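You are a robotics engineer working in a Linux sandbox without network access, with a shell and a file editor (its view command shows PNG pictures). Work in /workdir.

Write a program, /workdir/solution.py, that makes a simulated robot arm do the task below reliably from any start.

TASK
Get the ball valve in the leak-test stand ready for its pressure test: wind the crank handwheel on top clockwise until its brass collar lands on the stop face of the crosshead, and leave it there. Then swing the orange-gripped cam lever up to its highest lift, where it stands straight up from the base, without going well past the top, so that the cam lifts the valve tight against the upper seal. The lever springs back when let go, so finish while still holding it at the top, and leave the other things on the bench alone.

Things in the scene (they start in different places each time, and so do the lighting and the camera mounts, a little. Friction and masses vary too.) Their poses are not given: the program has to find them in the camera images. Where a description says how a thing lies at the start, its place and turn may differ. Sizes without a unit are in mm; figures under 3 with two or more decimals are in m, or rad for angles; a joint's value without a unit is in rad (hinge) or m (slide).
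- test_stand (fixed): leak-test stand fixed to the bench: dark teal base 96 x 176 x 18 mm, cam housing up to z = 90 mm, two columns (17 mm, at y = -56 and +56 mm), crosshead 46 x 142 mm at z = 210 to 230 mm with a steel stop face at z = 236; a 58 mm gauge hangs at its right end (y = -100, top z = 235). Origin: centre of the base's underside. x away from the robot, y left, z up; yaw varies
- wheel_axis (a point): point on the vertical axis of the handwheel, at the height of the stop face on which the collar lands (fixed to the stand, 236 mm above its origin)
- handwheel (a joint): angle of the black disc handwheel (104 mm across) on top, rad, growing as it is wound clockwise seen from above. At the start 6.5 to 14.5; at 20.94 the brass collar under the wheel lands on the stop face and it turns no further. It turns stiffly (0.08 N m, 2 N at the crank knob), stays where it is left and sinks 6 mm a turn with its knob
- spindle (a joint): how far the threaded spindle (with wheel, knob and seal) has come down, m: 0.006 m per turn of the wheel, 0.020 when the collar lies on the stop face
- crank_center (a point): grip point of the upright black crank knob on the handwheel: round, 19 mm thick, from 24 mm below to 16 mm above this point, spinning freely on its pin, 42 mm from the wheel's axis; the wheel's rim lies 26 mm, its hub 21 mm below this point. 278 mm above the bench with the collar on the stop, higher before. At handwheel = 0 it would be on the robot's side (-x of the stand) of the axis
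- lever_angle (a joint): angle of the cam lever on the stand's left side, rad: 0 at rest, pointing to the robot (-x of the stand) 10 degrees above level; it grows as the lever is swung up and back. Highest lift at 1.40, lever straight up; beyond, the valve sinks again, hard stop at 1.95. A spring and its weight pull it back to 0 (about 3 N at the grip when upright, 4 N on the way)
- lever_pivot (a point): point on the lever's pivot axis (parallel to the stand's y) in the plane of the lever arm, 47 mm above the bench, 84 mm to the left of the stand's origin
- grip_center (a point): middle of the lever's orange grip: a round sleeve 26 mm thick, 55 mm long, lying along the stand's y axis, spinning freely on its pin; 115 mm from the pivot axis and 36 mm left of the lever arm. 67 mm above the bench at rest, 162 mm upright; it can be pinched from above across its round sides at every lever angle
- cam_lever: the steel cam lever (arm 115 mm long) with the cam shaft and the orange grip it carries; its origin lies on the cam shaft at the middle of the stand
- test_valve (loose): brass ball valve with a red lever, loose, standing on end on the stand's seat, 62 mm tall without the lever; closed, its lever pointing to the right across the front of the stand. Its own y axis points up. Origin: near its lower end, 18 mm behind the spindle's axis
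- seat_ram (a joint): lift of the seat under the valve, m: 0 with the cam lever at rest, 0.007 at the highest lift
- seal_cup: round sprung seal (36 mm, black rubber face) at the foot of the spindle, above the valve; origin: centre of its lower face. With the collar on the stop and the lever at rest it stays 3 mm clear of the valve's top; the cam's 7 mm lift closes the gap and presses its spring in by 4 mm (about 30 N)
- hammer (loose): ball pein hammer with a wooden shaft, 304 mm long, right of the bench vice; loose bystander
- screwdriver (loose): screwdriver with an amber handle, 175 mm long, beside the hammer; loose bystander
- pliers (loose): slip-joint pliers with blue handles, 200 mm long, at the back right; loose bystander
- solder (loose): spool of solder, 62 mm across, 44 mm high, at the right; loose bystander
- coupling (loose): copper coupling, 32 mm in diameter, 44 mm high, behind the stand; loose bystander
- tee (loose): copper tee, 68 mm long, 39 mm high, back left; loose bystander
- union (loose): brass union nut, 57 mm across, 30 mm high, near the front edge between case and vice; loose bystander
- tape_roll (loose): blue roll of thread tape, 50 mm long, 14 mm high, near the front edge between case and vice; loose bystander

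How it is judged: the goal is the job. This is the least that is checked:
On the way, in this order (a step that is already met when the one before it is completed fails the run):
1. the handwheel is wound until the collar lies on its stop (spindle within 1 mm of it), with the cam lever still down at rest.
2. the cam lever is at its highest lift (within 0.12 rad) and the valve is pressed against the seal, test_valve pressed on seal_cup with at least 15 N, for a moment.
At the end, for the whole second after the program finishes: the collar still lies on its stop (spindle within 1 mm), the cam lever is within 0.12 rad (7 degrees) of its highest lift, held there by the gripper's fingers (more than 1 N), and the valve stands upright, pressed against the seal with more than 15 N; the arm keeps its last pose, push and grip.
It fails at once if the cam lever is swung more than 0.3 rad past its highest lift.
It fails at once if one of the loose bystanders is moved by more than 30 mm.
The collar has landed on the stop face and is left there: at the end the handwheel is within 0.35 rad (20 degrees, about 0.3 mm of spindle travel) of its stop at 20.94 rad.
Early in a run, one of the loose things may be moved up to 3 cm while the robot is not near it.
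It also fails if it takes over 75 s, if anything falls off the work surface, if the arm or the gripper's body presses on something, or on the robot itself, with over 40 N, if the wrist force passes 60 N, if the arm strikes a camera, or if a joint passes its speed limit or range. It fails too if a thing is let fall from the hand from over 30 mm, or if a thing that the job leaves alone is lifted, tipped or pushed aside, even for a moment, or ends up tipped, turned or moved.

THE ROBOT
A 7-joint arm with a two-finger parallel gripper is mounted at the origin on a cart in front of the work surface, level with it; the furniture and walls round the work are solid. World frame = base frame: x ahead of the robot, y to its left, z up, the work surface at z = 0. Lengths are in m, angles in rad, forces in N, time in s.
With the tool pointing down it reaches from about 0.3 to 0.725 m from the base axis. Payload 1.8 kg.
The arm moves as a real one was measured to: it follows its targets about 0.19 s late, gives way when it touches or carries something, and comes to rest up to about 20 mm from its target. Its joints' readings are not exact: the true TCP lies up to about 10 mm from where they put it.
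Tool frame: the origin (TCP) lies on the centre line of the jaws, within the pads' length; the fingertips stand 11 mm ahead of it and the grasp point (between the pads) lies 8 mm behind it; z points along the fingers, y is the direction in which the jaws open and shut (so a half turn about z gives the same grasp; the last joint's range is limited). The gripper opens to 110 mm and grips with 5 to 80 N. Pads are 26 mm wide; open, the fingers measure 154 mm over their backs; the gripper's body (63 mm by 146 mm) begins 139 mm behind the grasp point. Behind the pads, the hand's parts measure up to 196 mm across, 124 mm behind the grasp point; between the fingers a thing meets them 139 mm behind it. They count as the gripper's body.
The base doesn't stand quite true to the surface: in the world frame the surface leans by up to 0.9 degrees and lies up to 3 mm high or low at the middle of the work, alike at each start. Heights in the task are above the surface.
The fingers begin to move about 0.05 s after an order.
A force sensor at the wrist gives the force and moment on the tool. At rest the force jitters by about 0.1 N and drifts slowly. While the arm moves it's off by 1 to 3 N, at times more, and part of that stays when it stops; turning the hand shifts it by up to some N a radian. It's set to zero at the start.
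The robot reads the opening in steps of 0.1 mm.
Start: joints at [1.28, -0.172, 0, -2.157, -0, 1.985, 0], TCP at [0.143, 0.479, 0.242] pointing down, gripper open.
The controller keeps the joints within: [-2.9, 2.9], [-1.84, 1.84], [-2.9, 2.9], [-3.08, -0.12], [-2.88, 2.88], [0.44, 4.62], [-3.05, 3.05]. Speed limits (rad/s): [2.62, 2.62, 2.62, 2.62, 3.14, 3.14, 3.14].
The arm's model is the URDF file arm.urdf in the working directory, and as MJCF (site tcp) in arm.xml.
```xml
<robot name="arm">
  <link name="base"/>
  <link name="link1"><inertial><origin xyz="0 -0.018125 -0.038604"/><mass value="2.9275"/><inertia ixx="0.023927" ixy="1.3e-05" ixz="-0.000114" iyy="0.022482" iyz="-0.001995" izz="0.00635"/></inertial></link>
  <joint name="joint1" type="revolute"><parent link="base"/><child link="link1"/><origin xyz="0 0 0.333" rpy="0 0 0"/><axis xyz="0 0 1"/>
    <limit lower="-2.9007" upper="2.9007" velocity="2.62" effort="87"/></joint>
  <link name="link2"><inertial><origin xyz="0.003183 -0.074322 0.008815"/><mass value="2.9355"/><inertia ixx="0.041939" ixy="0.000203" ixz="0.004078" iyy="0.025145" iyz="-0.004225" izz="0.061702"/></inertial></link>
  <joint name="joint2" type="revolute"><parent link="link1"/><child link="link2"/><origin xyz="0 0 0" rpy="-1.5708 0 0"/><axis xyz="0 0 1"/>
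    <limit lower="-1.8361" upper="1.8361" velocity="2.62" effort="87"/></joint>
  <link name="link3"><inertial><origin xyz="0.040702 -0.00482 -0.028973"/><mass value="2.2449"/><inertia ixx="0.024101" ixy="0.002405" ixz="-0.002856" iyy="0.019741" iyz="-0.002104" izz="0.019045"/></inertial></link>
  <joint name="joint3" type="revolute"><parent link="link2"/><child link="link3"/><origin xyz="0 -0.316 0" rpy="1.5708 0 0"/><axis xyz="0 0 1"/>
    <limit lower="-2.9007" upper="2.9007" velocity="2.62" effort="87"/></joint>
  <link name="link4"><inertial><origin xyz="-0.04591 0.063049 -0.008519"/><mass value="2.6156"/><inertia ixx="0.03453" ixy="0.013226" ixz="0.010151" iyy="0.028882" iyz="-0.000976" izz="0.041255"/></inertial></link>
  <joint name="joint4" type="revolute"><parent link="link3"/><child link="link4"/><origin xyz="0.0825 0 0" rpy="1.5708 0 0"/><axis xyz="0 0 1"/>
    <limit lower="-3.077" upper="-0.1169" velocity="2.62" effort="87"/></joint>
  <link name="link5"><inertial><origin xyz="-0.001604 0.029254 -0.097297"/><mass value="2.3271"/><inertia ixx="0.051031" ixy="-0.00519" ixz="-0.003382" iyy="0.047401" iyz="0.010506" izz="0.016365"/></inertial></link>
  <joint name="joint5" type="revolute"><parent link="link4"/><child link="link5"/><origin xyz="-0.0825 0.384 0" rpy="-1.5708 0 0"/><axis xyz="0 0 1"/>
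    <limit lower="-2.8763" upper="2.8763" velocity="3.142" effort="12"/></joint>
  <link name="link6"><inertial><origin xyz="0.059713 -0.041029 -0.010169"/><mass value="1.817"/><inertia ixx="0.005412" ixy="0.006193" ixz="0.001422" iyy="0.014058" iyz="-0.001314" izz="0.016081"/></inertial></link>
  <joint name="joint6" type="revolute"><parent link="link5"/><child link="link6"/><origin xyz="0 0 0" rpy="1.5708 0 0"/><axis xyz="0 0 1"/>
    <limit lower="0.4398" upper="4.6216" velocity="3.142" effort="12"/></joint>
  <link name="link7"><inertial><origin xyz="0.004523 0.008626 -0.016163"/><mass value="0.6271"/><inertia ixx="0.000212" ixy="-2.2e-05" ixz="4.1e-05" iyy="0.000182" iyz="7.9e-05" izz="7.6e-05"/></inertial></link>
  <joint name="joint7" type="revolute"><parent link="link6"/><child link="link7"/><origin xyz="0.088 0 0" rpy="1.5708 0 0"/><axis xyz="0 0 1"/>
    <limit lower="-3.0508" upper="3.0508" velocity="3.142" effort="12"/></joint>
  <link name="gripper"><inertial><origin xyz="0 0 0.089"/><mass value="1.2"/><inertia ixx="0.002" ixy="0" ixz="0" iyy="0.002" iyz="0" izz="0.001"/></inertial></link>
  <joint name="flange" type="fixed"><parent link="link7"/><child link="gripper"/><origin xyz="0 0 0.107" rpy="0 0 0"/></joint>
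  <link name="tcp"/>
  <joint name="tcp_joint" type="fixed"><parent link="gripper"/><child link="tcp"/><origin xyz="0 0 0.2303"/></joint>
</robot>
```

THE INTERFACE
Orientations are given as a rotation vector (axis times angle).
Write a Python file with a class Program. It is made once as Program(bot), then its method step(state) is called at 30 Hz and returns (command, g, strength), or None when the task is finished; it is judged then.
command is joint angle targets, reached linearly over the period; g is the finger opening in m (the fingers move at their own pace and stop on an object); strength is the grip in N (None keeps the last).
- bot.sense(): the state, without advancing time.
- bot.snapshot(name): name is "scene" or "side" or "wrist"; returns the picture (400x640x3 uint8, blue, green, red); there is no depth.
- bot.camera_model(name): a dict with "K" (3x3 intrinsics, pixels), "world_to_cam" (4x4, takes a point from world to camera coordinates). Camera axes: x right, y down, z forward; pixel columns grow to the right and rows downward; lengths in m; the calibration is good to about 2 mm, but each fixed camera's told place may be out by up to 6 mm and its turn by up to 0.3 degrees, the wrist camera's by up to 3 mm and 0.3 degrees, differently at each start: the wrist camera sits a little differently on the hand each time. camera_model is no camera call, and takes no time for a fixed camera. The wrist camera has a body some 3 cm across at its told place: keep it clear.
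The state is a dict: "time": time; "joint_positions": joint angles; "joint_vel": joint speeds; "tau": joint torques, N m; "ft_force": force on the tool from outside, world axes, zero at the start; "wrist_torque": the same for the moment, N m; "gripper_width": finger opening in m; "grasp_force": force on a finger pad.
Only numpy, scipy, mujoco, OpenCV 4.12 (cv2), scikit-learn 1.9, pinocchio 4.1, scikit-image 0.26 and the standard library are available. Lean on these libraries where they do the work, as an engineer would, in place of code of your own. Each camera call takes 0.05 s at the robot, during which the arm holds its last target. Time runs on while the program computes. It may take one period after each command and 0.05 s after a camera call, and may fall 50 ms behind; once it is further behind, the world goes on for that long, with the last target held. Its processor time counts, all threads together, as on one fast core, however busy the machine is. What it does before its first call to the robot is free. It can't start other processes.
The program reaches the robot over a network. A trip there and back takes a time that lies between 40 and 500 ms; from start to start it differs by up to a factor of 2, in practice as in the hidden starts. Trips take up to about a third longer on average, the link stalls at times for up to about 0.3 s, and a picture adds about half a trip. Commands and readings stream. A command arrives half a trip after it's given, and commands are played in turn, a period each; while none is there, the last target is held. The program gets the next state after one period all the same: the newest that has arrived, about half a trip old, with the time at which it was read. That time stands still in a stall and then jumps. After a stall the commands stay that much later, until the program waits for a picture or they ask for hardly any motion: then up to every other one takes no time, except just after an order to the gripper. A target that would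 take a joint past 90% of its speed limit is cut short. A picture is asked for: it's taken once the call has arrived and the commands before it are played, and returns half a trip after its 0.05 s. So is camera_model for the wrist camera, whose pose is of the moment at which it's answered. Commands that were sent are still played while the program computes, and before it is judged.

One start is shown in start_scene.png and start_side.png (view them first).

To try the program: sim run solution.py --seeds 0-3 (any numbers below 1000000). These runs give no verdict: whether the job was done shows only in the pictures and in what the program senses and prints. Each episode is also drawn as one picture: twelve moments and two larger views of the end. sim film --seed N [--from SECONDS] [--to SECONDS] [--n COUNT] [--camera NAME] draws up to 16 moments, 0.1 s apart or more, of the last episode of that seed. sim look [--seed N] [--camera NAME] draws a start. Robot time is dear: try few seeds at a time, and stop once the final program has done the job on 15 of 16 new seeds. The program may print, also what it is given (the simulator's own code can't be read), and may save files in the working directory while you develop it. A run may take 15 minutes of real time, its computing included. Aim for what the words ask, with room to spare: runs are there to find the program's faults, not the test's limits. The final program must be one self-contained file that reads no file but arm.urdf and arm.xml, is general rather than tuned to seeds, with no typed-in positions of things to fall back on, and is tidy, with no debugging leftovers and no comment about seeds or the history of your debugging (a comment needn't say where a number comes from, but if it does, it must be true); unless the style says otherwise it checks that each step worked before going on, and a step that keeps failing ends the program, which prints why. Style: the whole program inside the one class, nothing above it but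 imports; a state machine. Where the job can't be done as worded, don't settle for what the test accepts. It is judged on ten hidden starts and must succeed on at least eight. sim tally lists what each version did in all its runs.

View /workdir/start_scene.png

View /workdir/start_side.png

```bash
cd /workdir; ls -la; cat arm.xml; sim --help; nproc
```

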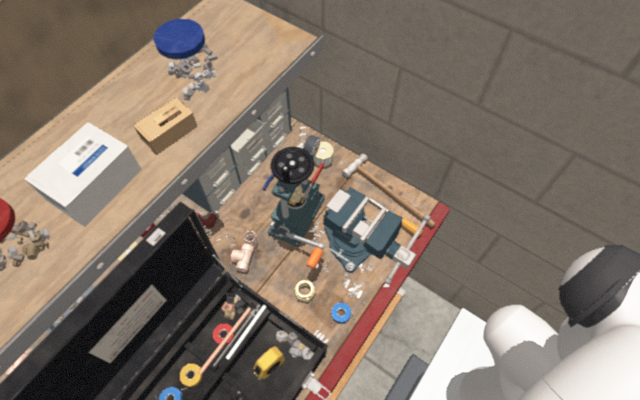

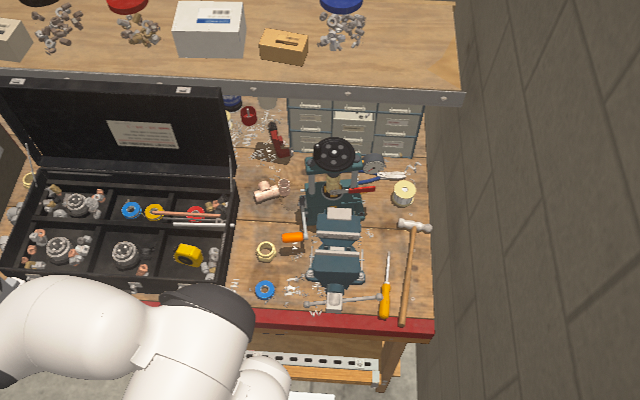

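```text
total 820
drwxr-xr-x  3 agent agent   4096 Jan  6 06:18 .
drwxr-xr-x 23 root  root    4096 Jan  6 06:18 ..
-rw-r--r--  1 agent agent   3548 Jan  1  1970 arm.urdf
-rw-r--r--  1 agent agent   2519 Jan  1  1970 arm.xml
drwxr-xr-x  2 agent agent   4096 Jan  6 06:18 pics
-rw-r--r--  1 agent agent 436780 Jan  1  1970 start_scene.png
-rw-r--r--  1 agent agent 377414 Jan  1  1970 start_side.png
<mujoco model="arm">
  <compiler angle="radian" eulerseq="XYZ"/>
  <worldbody>
    <body name="link1" pos="0 0 0.333" euler="0 0 0">
      <joint name="joint1" axis="0 0 1" range="-2.9007 2.9007" armature="0.159"/>
      <inertial pos="0 -0.018125 -0.038604" mass="2.9275" fullinertia="0.023927 0.022482 0.00635 1.3e-05 -0.000114 -0.001995"/>
      <body name="link2" pos="0 0 0" euler="-1.5708 0 0">
        <joint name="joint2" axis="0 0 1" range="-1.8361 1.8361" armature="0.119"/>
        <inertial pos="0.003183 -0.074322 0.008815" mass="2.9355" fullinertia="0.041939 0.025145 0.061702 0.000203 0.004078 -0.004225"/>
        <body name="link3" pos="0 -0.316 0" euler="1.5708 0 0">
          <joint name="joint3" axis="0 0 1" range="-2.9007 2.9007" armature="0.101"/>
          <inertial pos="0.040702 -0.00482 -0.028973" mass="2.2449" fullinertia="0.024101 0.019741 0.019045 0.002405 -0.002856 -0.002104"/>
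          <body name="link4" pos="0.0825 0 0" euler="1.5708 0 0">
            <joint name="joint4" axis="0 0 1" range="-3.077 -0.1169" armature="0.0946"/>
            <inertial pos="-0.04591 0.063049 -0.008519" mass="2.6156" fullinertia="0.03453 0.028882 0.041255 0.013226 0.010151 -0.000976"/>
            <body name="link5" pos="-0.0825 0.384 0" euler="-1.5708 0 0">
              <joint name="joint5" axis="0 0 1" range="-2.8763 2.8763" armature="0.0529"/>
              <inertial pos="-0.001604 0.029254 -0.097297" mass="2.3271" fullinertia="0.051031 0.047401 0.016365 -0.00519 -0.003382 0.010506"/>
              <body name="link6" pos="0 0 0" euler="1.5708 0 0">
                <joint name="joint6" axis="0 0 1" range="0.4398 4.6216" armature="0.0323"/>
                <inertial pos="0.059713 -0.041029 -0.010169" mass="1.817" fullinertia="0.005412 0.014058 0.016081 0.006193 0.001422 -0.001314"/>
                <body name="link7" pos="0.088 0 0" euler="1.5708 0 0">
                  <joint name="joint7" axis="0 0 1" range="-3.0508 3.0508" armature="0.027"/>
                  <inertial pos="0.004523 0.008626 -0.016163" mass="0.6271" fullinertia="0.000212 0.000182 7.6e-05 -2.2e-05 4.1e-05 7.9e-05"/>
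                  <body name="gripper" pos="0 0 0.107" euler="0 0 0">
                    <inertial pos="0 0 0.089" mass="1.2" diaginertia="0.002 0.002 0.001"/>
                    <site name="tcp" pos="0 0 0.2303"/>
                  </body>
                </body>
              </body>
            </body>
          </body>
        </body>
      </body>
    </body>
  </worldbody>
</mujoco>usage: sim [-h] {run,look,film,tally} ...

positional arguments:
  {run,look,film,tally}

options:
  -h, --help            show this help message and exit
4
```

```bash
cd /workdir; sim run --help; sim look --help; sim film --help; sim tally; ls pics; for s in 1 2 3; do sim look --seed $s; done; sim look --seed 1 --camera wrist
```

```text
usage: sim run [-h] [--seeds SEEDS] [--film] program

positional arguments:
  program

options:
  -h, --help     show this help message and exit
  --seeds SEEDS
  --film
usage: sim look [-h] [--seed SEED] [--camera CAMERA]

options:
  -h, --help       show this help message and exit
  --seed SEED
  --camera CAMERA
usage: sim film [-h] [--seed SEED] [--from START] [--to STOP] [--n N]
                [--camera CAMERA]

options:
  -h, --help       show this help message and exit
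  --seed SEED
  --from START
  --to STOP
  --n N
  --camera CAMERA
no runs yet
picture: /workdir/pics/look_1.png
picture: /workdir/pics/look_2.png
picture: /workdir/pics/look_3.png
picture: /workdir/pics/look_4.png
```

View /workdir/pics/look_1.png

View /workdir/pics/look_2.png

View /workdir/pics/look_4.png

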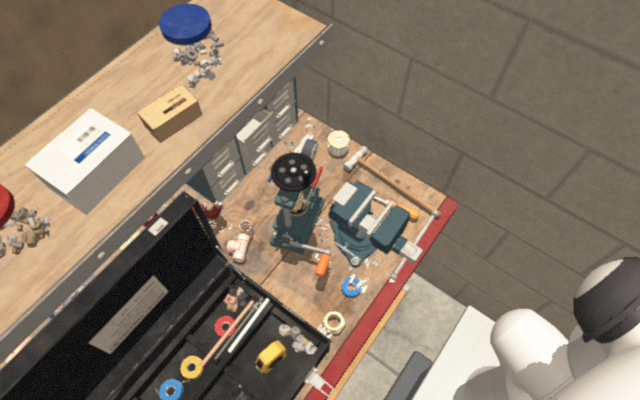

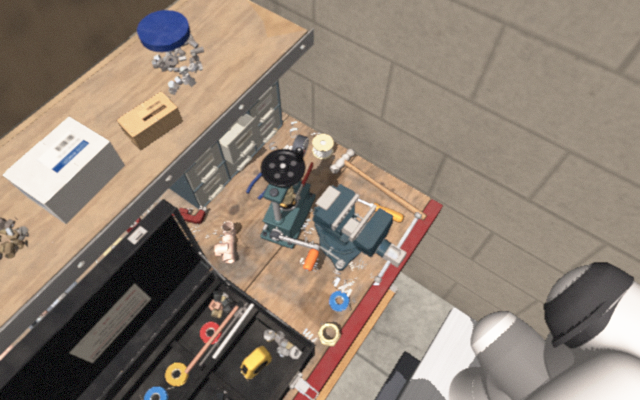

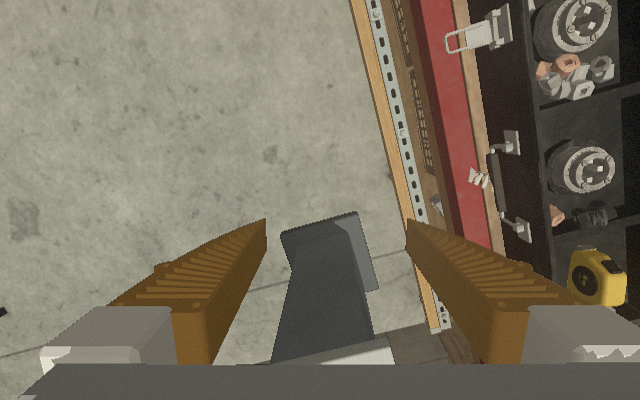

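```bash
cd /workdir; mkdir -p dev data; cat > dev/probe0.py <<'E'
import numpy as np, cv2, pickle, time
class Program:
    def __init__(s,bot):
        s.bot=bot; s.n=0
    def step(s,st):
        if s.n==0:
            np.set_printoptions(precision=4,suppress=True)
            print(st)
            d={'st':st}
            for c in ['scene','side','wrist']:
                d[c]=s.bot.snapshot(c); print(c,s.bot.sense()['time']); d[c+'_m']=s.bot.camera_model(c);print(s.bot.sense()['time'])
                print(d[c+'_m']['K'], np.linalg.inv(d[c+'_m']['world_to_cam']))
            pickle.dump(d,open('data/p0_%d.pkl'%(time.time()*1000),'wb'))
        s.n+=1
        if s.n>3: return None
        return st['joint_positions'],0.11,None
E
sim run dev/probe0.py --seeds 0-1; ls data pics
```

```text
seed 0: ran (1.99 s)
  peaks (forces smoothed over 0.04 s; joint_speed as a share of its limit): {'wrist_N': 0.3, 'joint_speed': 0.01}
  printed:
    {'time': 0.0, 'joint_positions': array([ 1.28  , -0.1659,  0.    , -2.1602, -0.    ,  1.9847,  0.    ]), 'joint_vel': array([-0.0018, -0.0006, -0.0012,  0.0001,  0.0009,  0.0024,  0.0005]), 'tau': array([ -0.1218, -28.4817,  -0.2414,  26.0686,   0.7398,   2.8827,
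             0.0554]), 'ft_force': array([0., 0., 0.]), 'wrist_torque': array([-0.0014, -0.0009, -0.0022]), 'grasp_force': 0.0, 'gripper_width': 0.11052300000000001}
    scene 0.1167
    0.1167
    [[470.8109   0.     317.7359]
     [  0.     470.8109 195.4538]
     [  0.       0.       1.    ]] [[-0.8411 -0.4697  0.2683  0.2393]
     [-0.5407  0.745  -0.3906  0.3041]
     [-0.0165 -0.4736 -0.8806  1.1659]
     [ 0.      0.      0.      1.    ]]
    side 0.2833
    0.2833
    [[535.0873   0.     320.9098]
     [  0.     535.0873 199.5957]
     [  0.       0.       1.    ]] [[ 0.0109 -0.8499  0.5269 -0.1439]
     [-0.9997  0.0016  0.0234 -0.1612]
     [-0.0207 -0.527  -0.8496  1.3064]
     [ 0.      0.      0.      1.    ]]
    wrist 0.4333
    0.5167
    [[295.3162   0.     323.4058]
     [  0.     295.3162 201.7127]
     [  0.       0.       1.    ]] [[ 0.9577 -0.2792 -0.0699  0.1546]
     [-0.2878 -0.929  -0.2329  0.5569]
     [ 0.0001  0.2431 -0.97    0.4475]
     [ 0.      0.      0.      1.    ]]
seed 1: ran (1.95 s)
  peaks (forces smoothed over 0.04 s; joint_speed as a share of its limit): {'wrist_N': 0.3, 'joint_speed': 0.01}
  printed:
    {'time': 0.0, 'joint_positions': array([ 1.28  , -0.1659,  0.    , -2.1602,  0.    ,  1.9847, -0.    ]), 'joint_vel': array([-0.0016,  0.    ,  0.0019,  0.0015,  0.0011,  0.0012,  0.001 ]), 'tau': array([ -0.115 , -28.4313,  -0.2172,  26.1286,   0.7847,   2.9021,
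             0.0546]), 'ft_force': array([0., 0., 0.]), 'wrist_torque': array([ 0.0021, -0.0049,  0.0015]), 'grasp_force': 0.0, 'gripper_width': 0.11052300000000001}
    scene 0.1167
    0.1167
    [[470.8109   0.     317.7359]
     [  0.     470.8109 195.4538]
     [  0.       0.       1.    ]] [[-0.8001 -0.524   0.2919  0.2555]
     [-0.5998  0.7058 -0.377   0.3224]
     [-0.0085 -0.4767 -0.879   1.1687]
     [ 0.      0.      0.      1.    ]]
    side 0.2667
    0.2667
    [[535.0873   0.     320.9098]
     [  0.     535.0873 199.5957]
     [  0.       0.       1.    ]] [[ 0.0022 -0.8627  0.5056 -0.1263]
     [-0.9999  0.0042  0.0116 -0.1564]
     [-0.0121 -0.5056 -0.8627  1.3296]
     [ 0.      0.      0.      1.    ]]
    wrist 0.4167
    0.4833
    [[295.3162   0.     323.4058]
     [  0.     295.3162 201.7127]
     [  0.       0.       1.    ]] [[ 0.9577 -0.2792 -0.0699  0.1546]
     [-0.2878 -0.929  -0.2329  0.5569]
     [ 0.0001  0.2431 -0.97    0.4475]
     [ 0.      0.      0.      1.    ]]
seed 0 drawn, picture: /workdir/pics/film_2_0.png
seed 1 drawn, picture: /workdir/pics/film_2_1.png
2 run
data:
p0_1799216433670.pkl
p0_1799216438114.pkl

pics:
film_2_0.png
film_2_1.png
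look_1.png
look_2.png
look_3.png
look_4.png
```

View /workdir/pics/film_2_0.png

```bash
cd /workdir; cat > dev/common.py <<'E'
import numpy as np, cv2, pickle, glob, mujoco
np.set_printoptions(precision=4,suppress=True,linewidth=160)
M=mujoco.MjModel.from_xml_path('/workdir/arm.xml'); D=mujoco.MjData(M)
def fk(q):
    D.qpos[:]=q; mujoco.mj_kinematics(M,D); T=np.eye(4); T[:3,:3]=D.site_xmat[0].reshape(3,3); T[:3,3]=D.site_xpos[0]; return T
def proj(m,P):
    P=np.atleast_2d(P); c=P@m['world_to_cam'][:3,:3].T+m['world_to_cam'][:3,3]; u=c@m['K'].T; return u[:,:2]/u[:,2:]
def ray(m,uv):
    T=np.linalg.inv(m['world_to_cam']); d=T[:3,:3]@np.linalg.solve(m['K'],[uv[0],uv[1],1]); return T[:3,3],d/np.linalg.norm(d)
def onz(m,uv,z):
    o,d=ray(m,uv); return o+d*(z-o[2])/d[2]
def tri(rs):
    A=sum(np.eye(3)-np.outer(d,d) for o,d in rs); b=sum((np.eye(3)-np.outer(d,d))@o for o,d in rs); return np.linalg.solve(A,b)
E
cat > dev/a.py <<'E'
from common import *
d=pickle.load(open(sorted(glob.glob('data/p0*'))[0],'rb'))
T=fk(d['st']['joint_positions']); print(T); print(np.linalg.inv(T)@np.linalg.inv(d['wrist_m']['world_to_cam']))
a,b=d['scene_m'],d['side_m']
for n,p,q in [('wheel',(292,164),(334,154)),('grip',(315,258),(292,237)),('shelf corner',(323,38),(465,93)),('benchcorner',(448,207),(434,320)),('case lid corner',(187,203),(221,88)),('case front',(325,348),(222,296)),('visejaw',(340,202),(339,213))]:
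    print(n,tri([ray(a,p),ray(b,q)]))
cv2.imwrite('pics/z.png',np.hstack([cv2.resize(d['scene'][130:290,240:400],None,fx=5,fy=5,interpolation=cv2.INTER_CUBIC),cv2.resize(d['side'][120:280,260:420],None,fx=5,fy=5,interpolation=cv2.INTER_CUBIC)]))
E
python3 dev/a.py
```

View /workdir/pics/z.png

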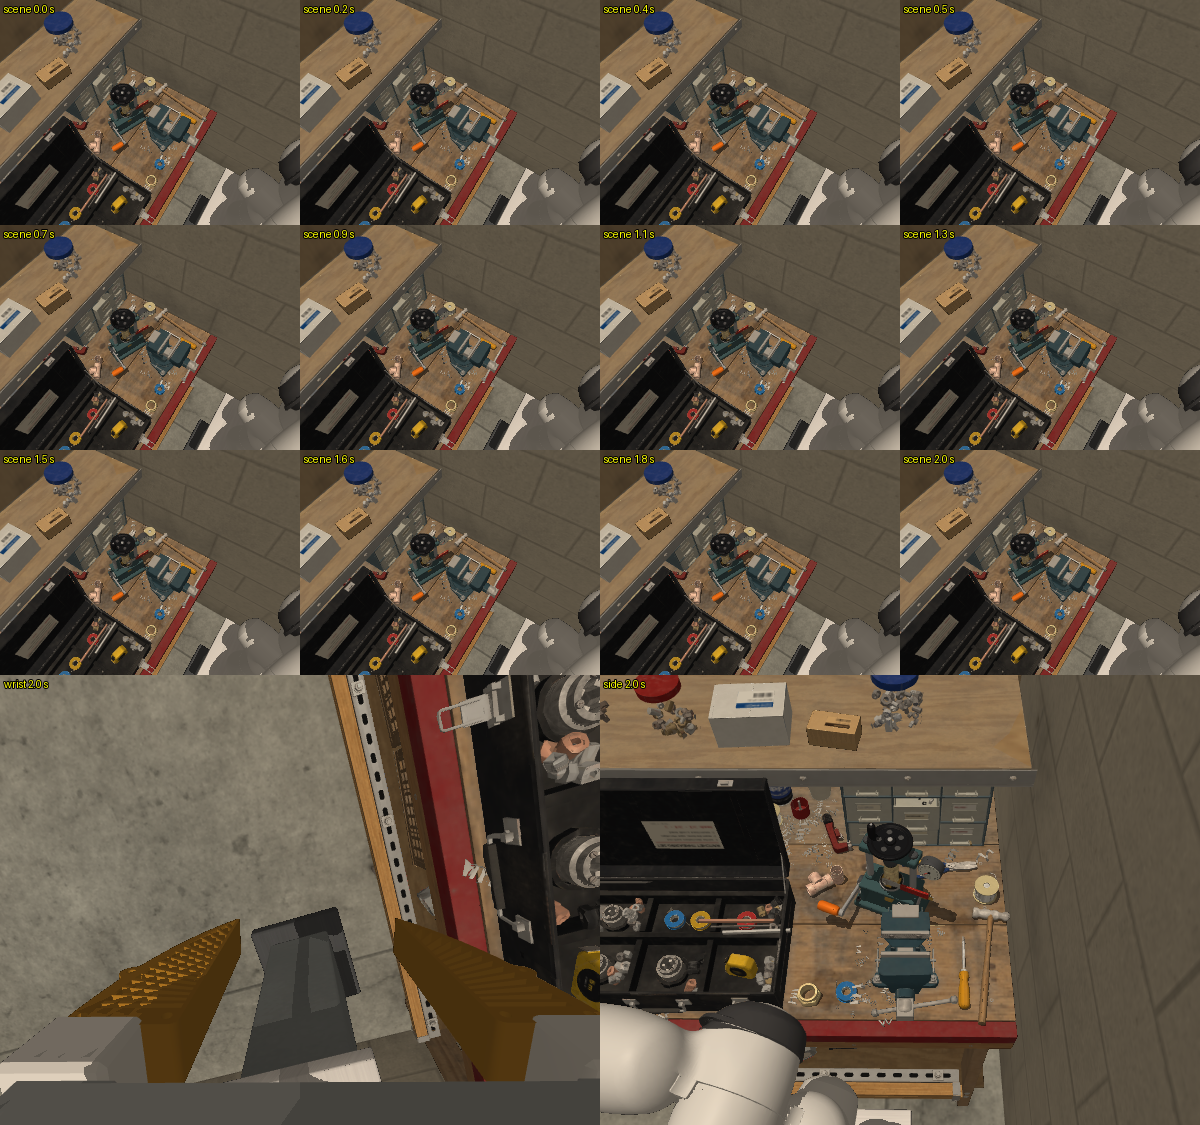

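```text
[[ 0.2867  0.958  -0.0028  0.1428]
 [ 0.958  -0.2867 -0.0092  0.477 ]
 [-0.0096 -0.     -1.      0.2376]
 [ 0.      0.      0.      1.    ]]
[[-0.0011 -0.9723 -0.2338  0.0779]
 [ 1.     -0.0011 -0.0002 -0.0115]
 [-0.0001 -0.2338  0.9723 -0.2107]
 [ 0.      0.      0.      1.    ]]
wheel [ 0.7268 -0.1725  0.1097]
grip [ 0.5601 -0.0498 -0.0686]
shelf corner [ 0.901  -0.5477  0.1634]
benchcorner [ 0.3427 -0.4552 -0.1494]
case lid corner [0.7659 0.1166 0.3167]
case front [ 0.3873  0.1336 -0.0685]
visejaw [ 0.5756 -0.1847  0.0452]
```

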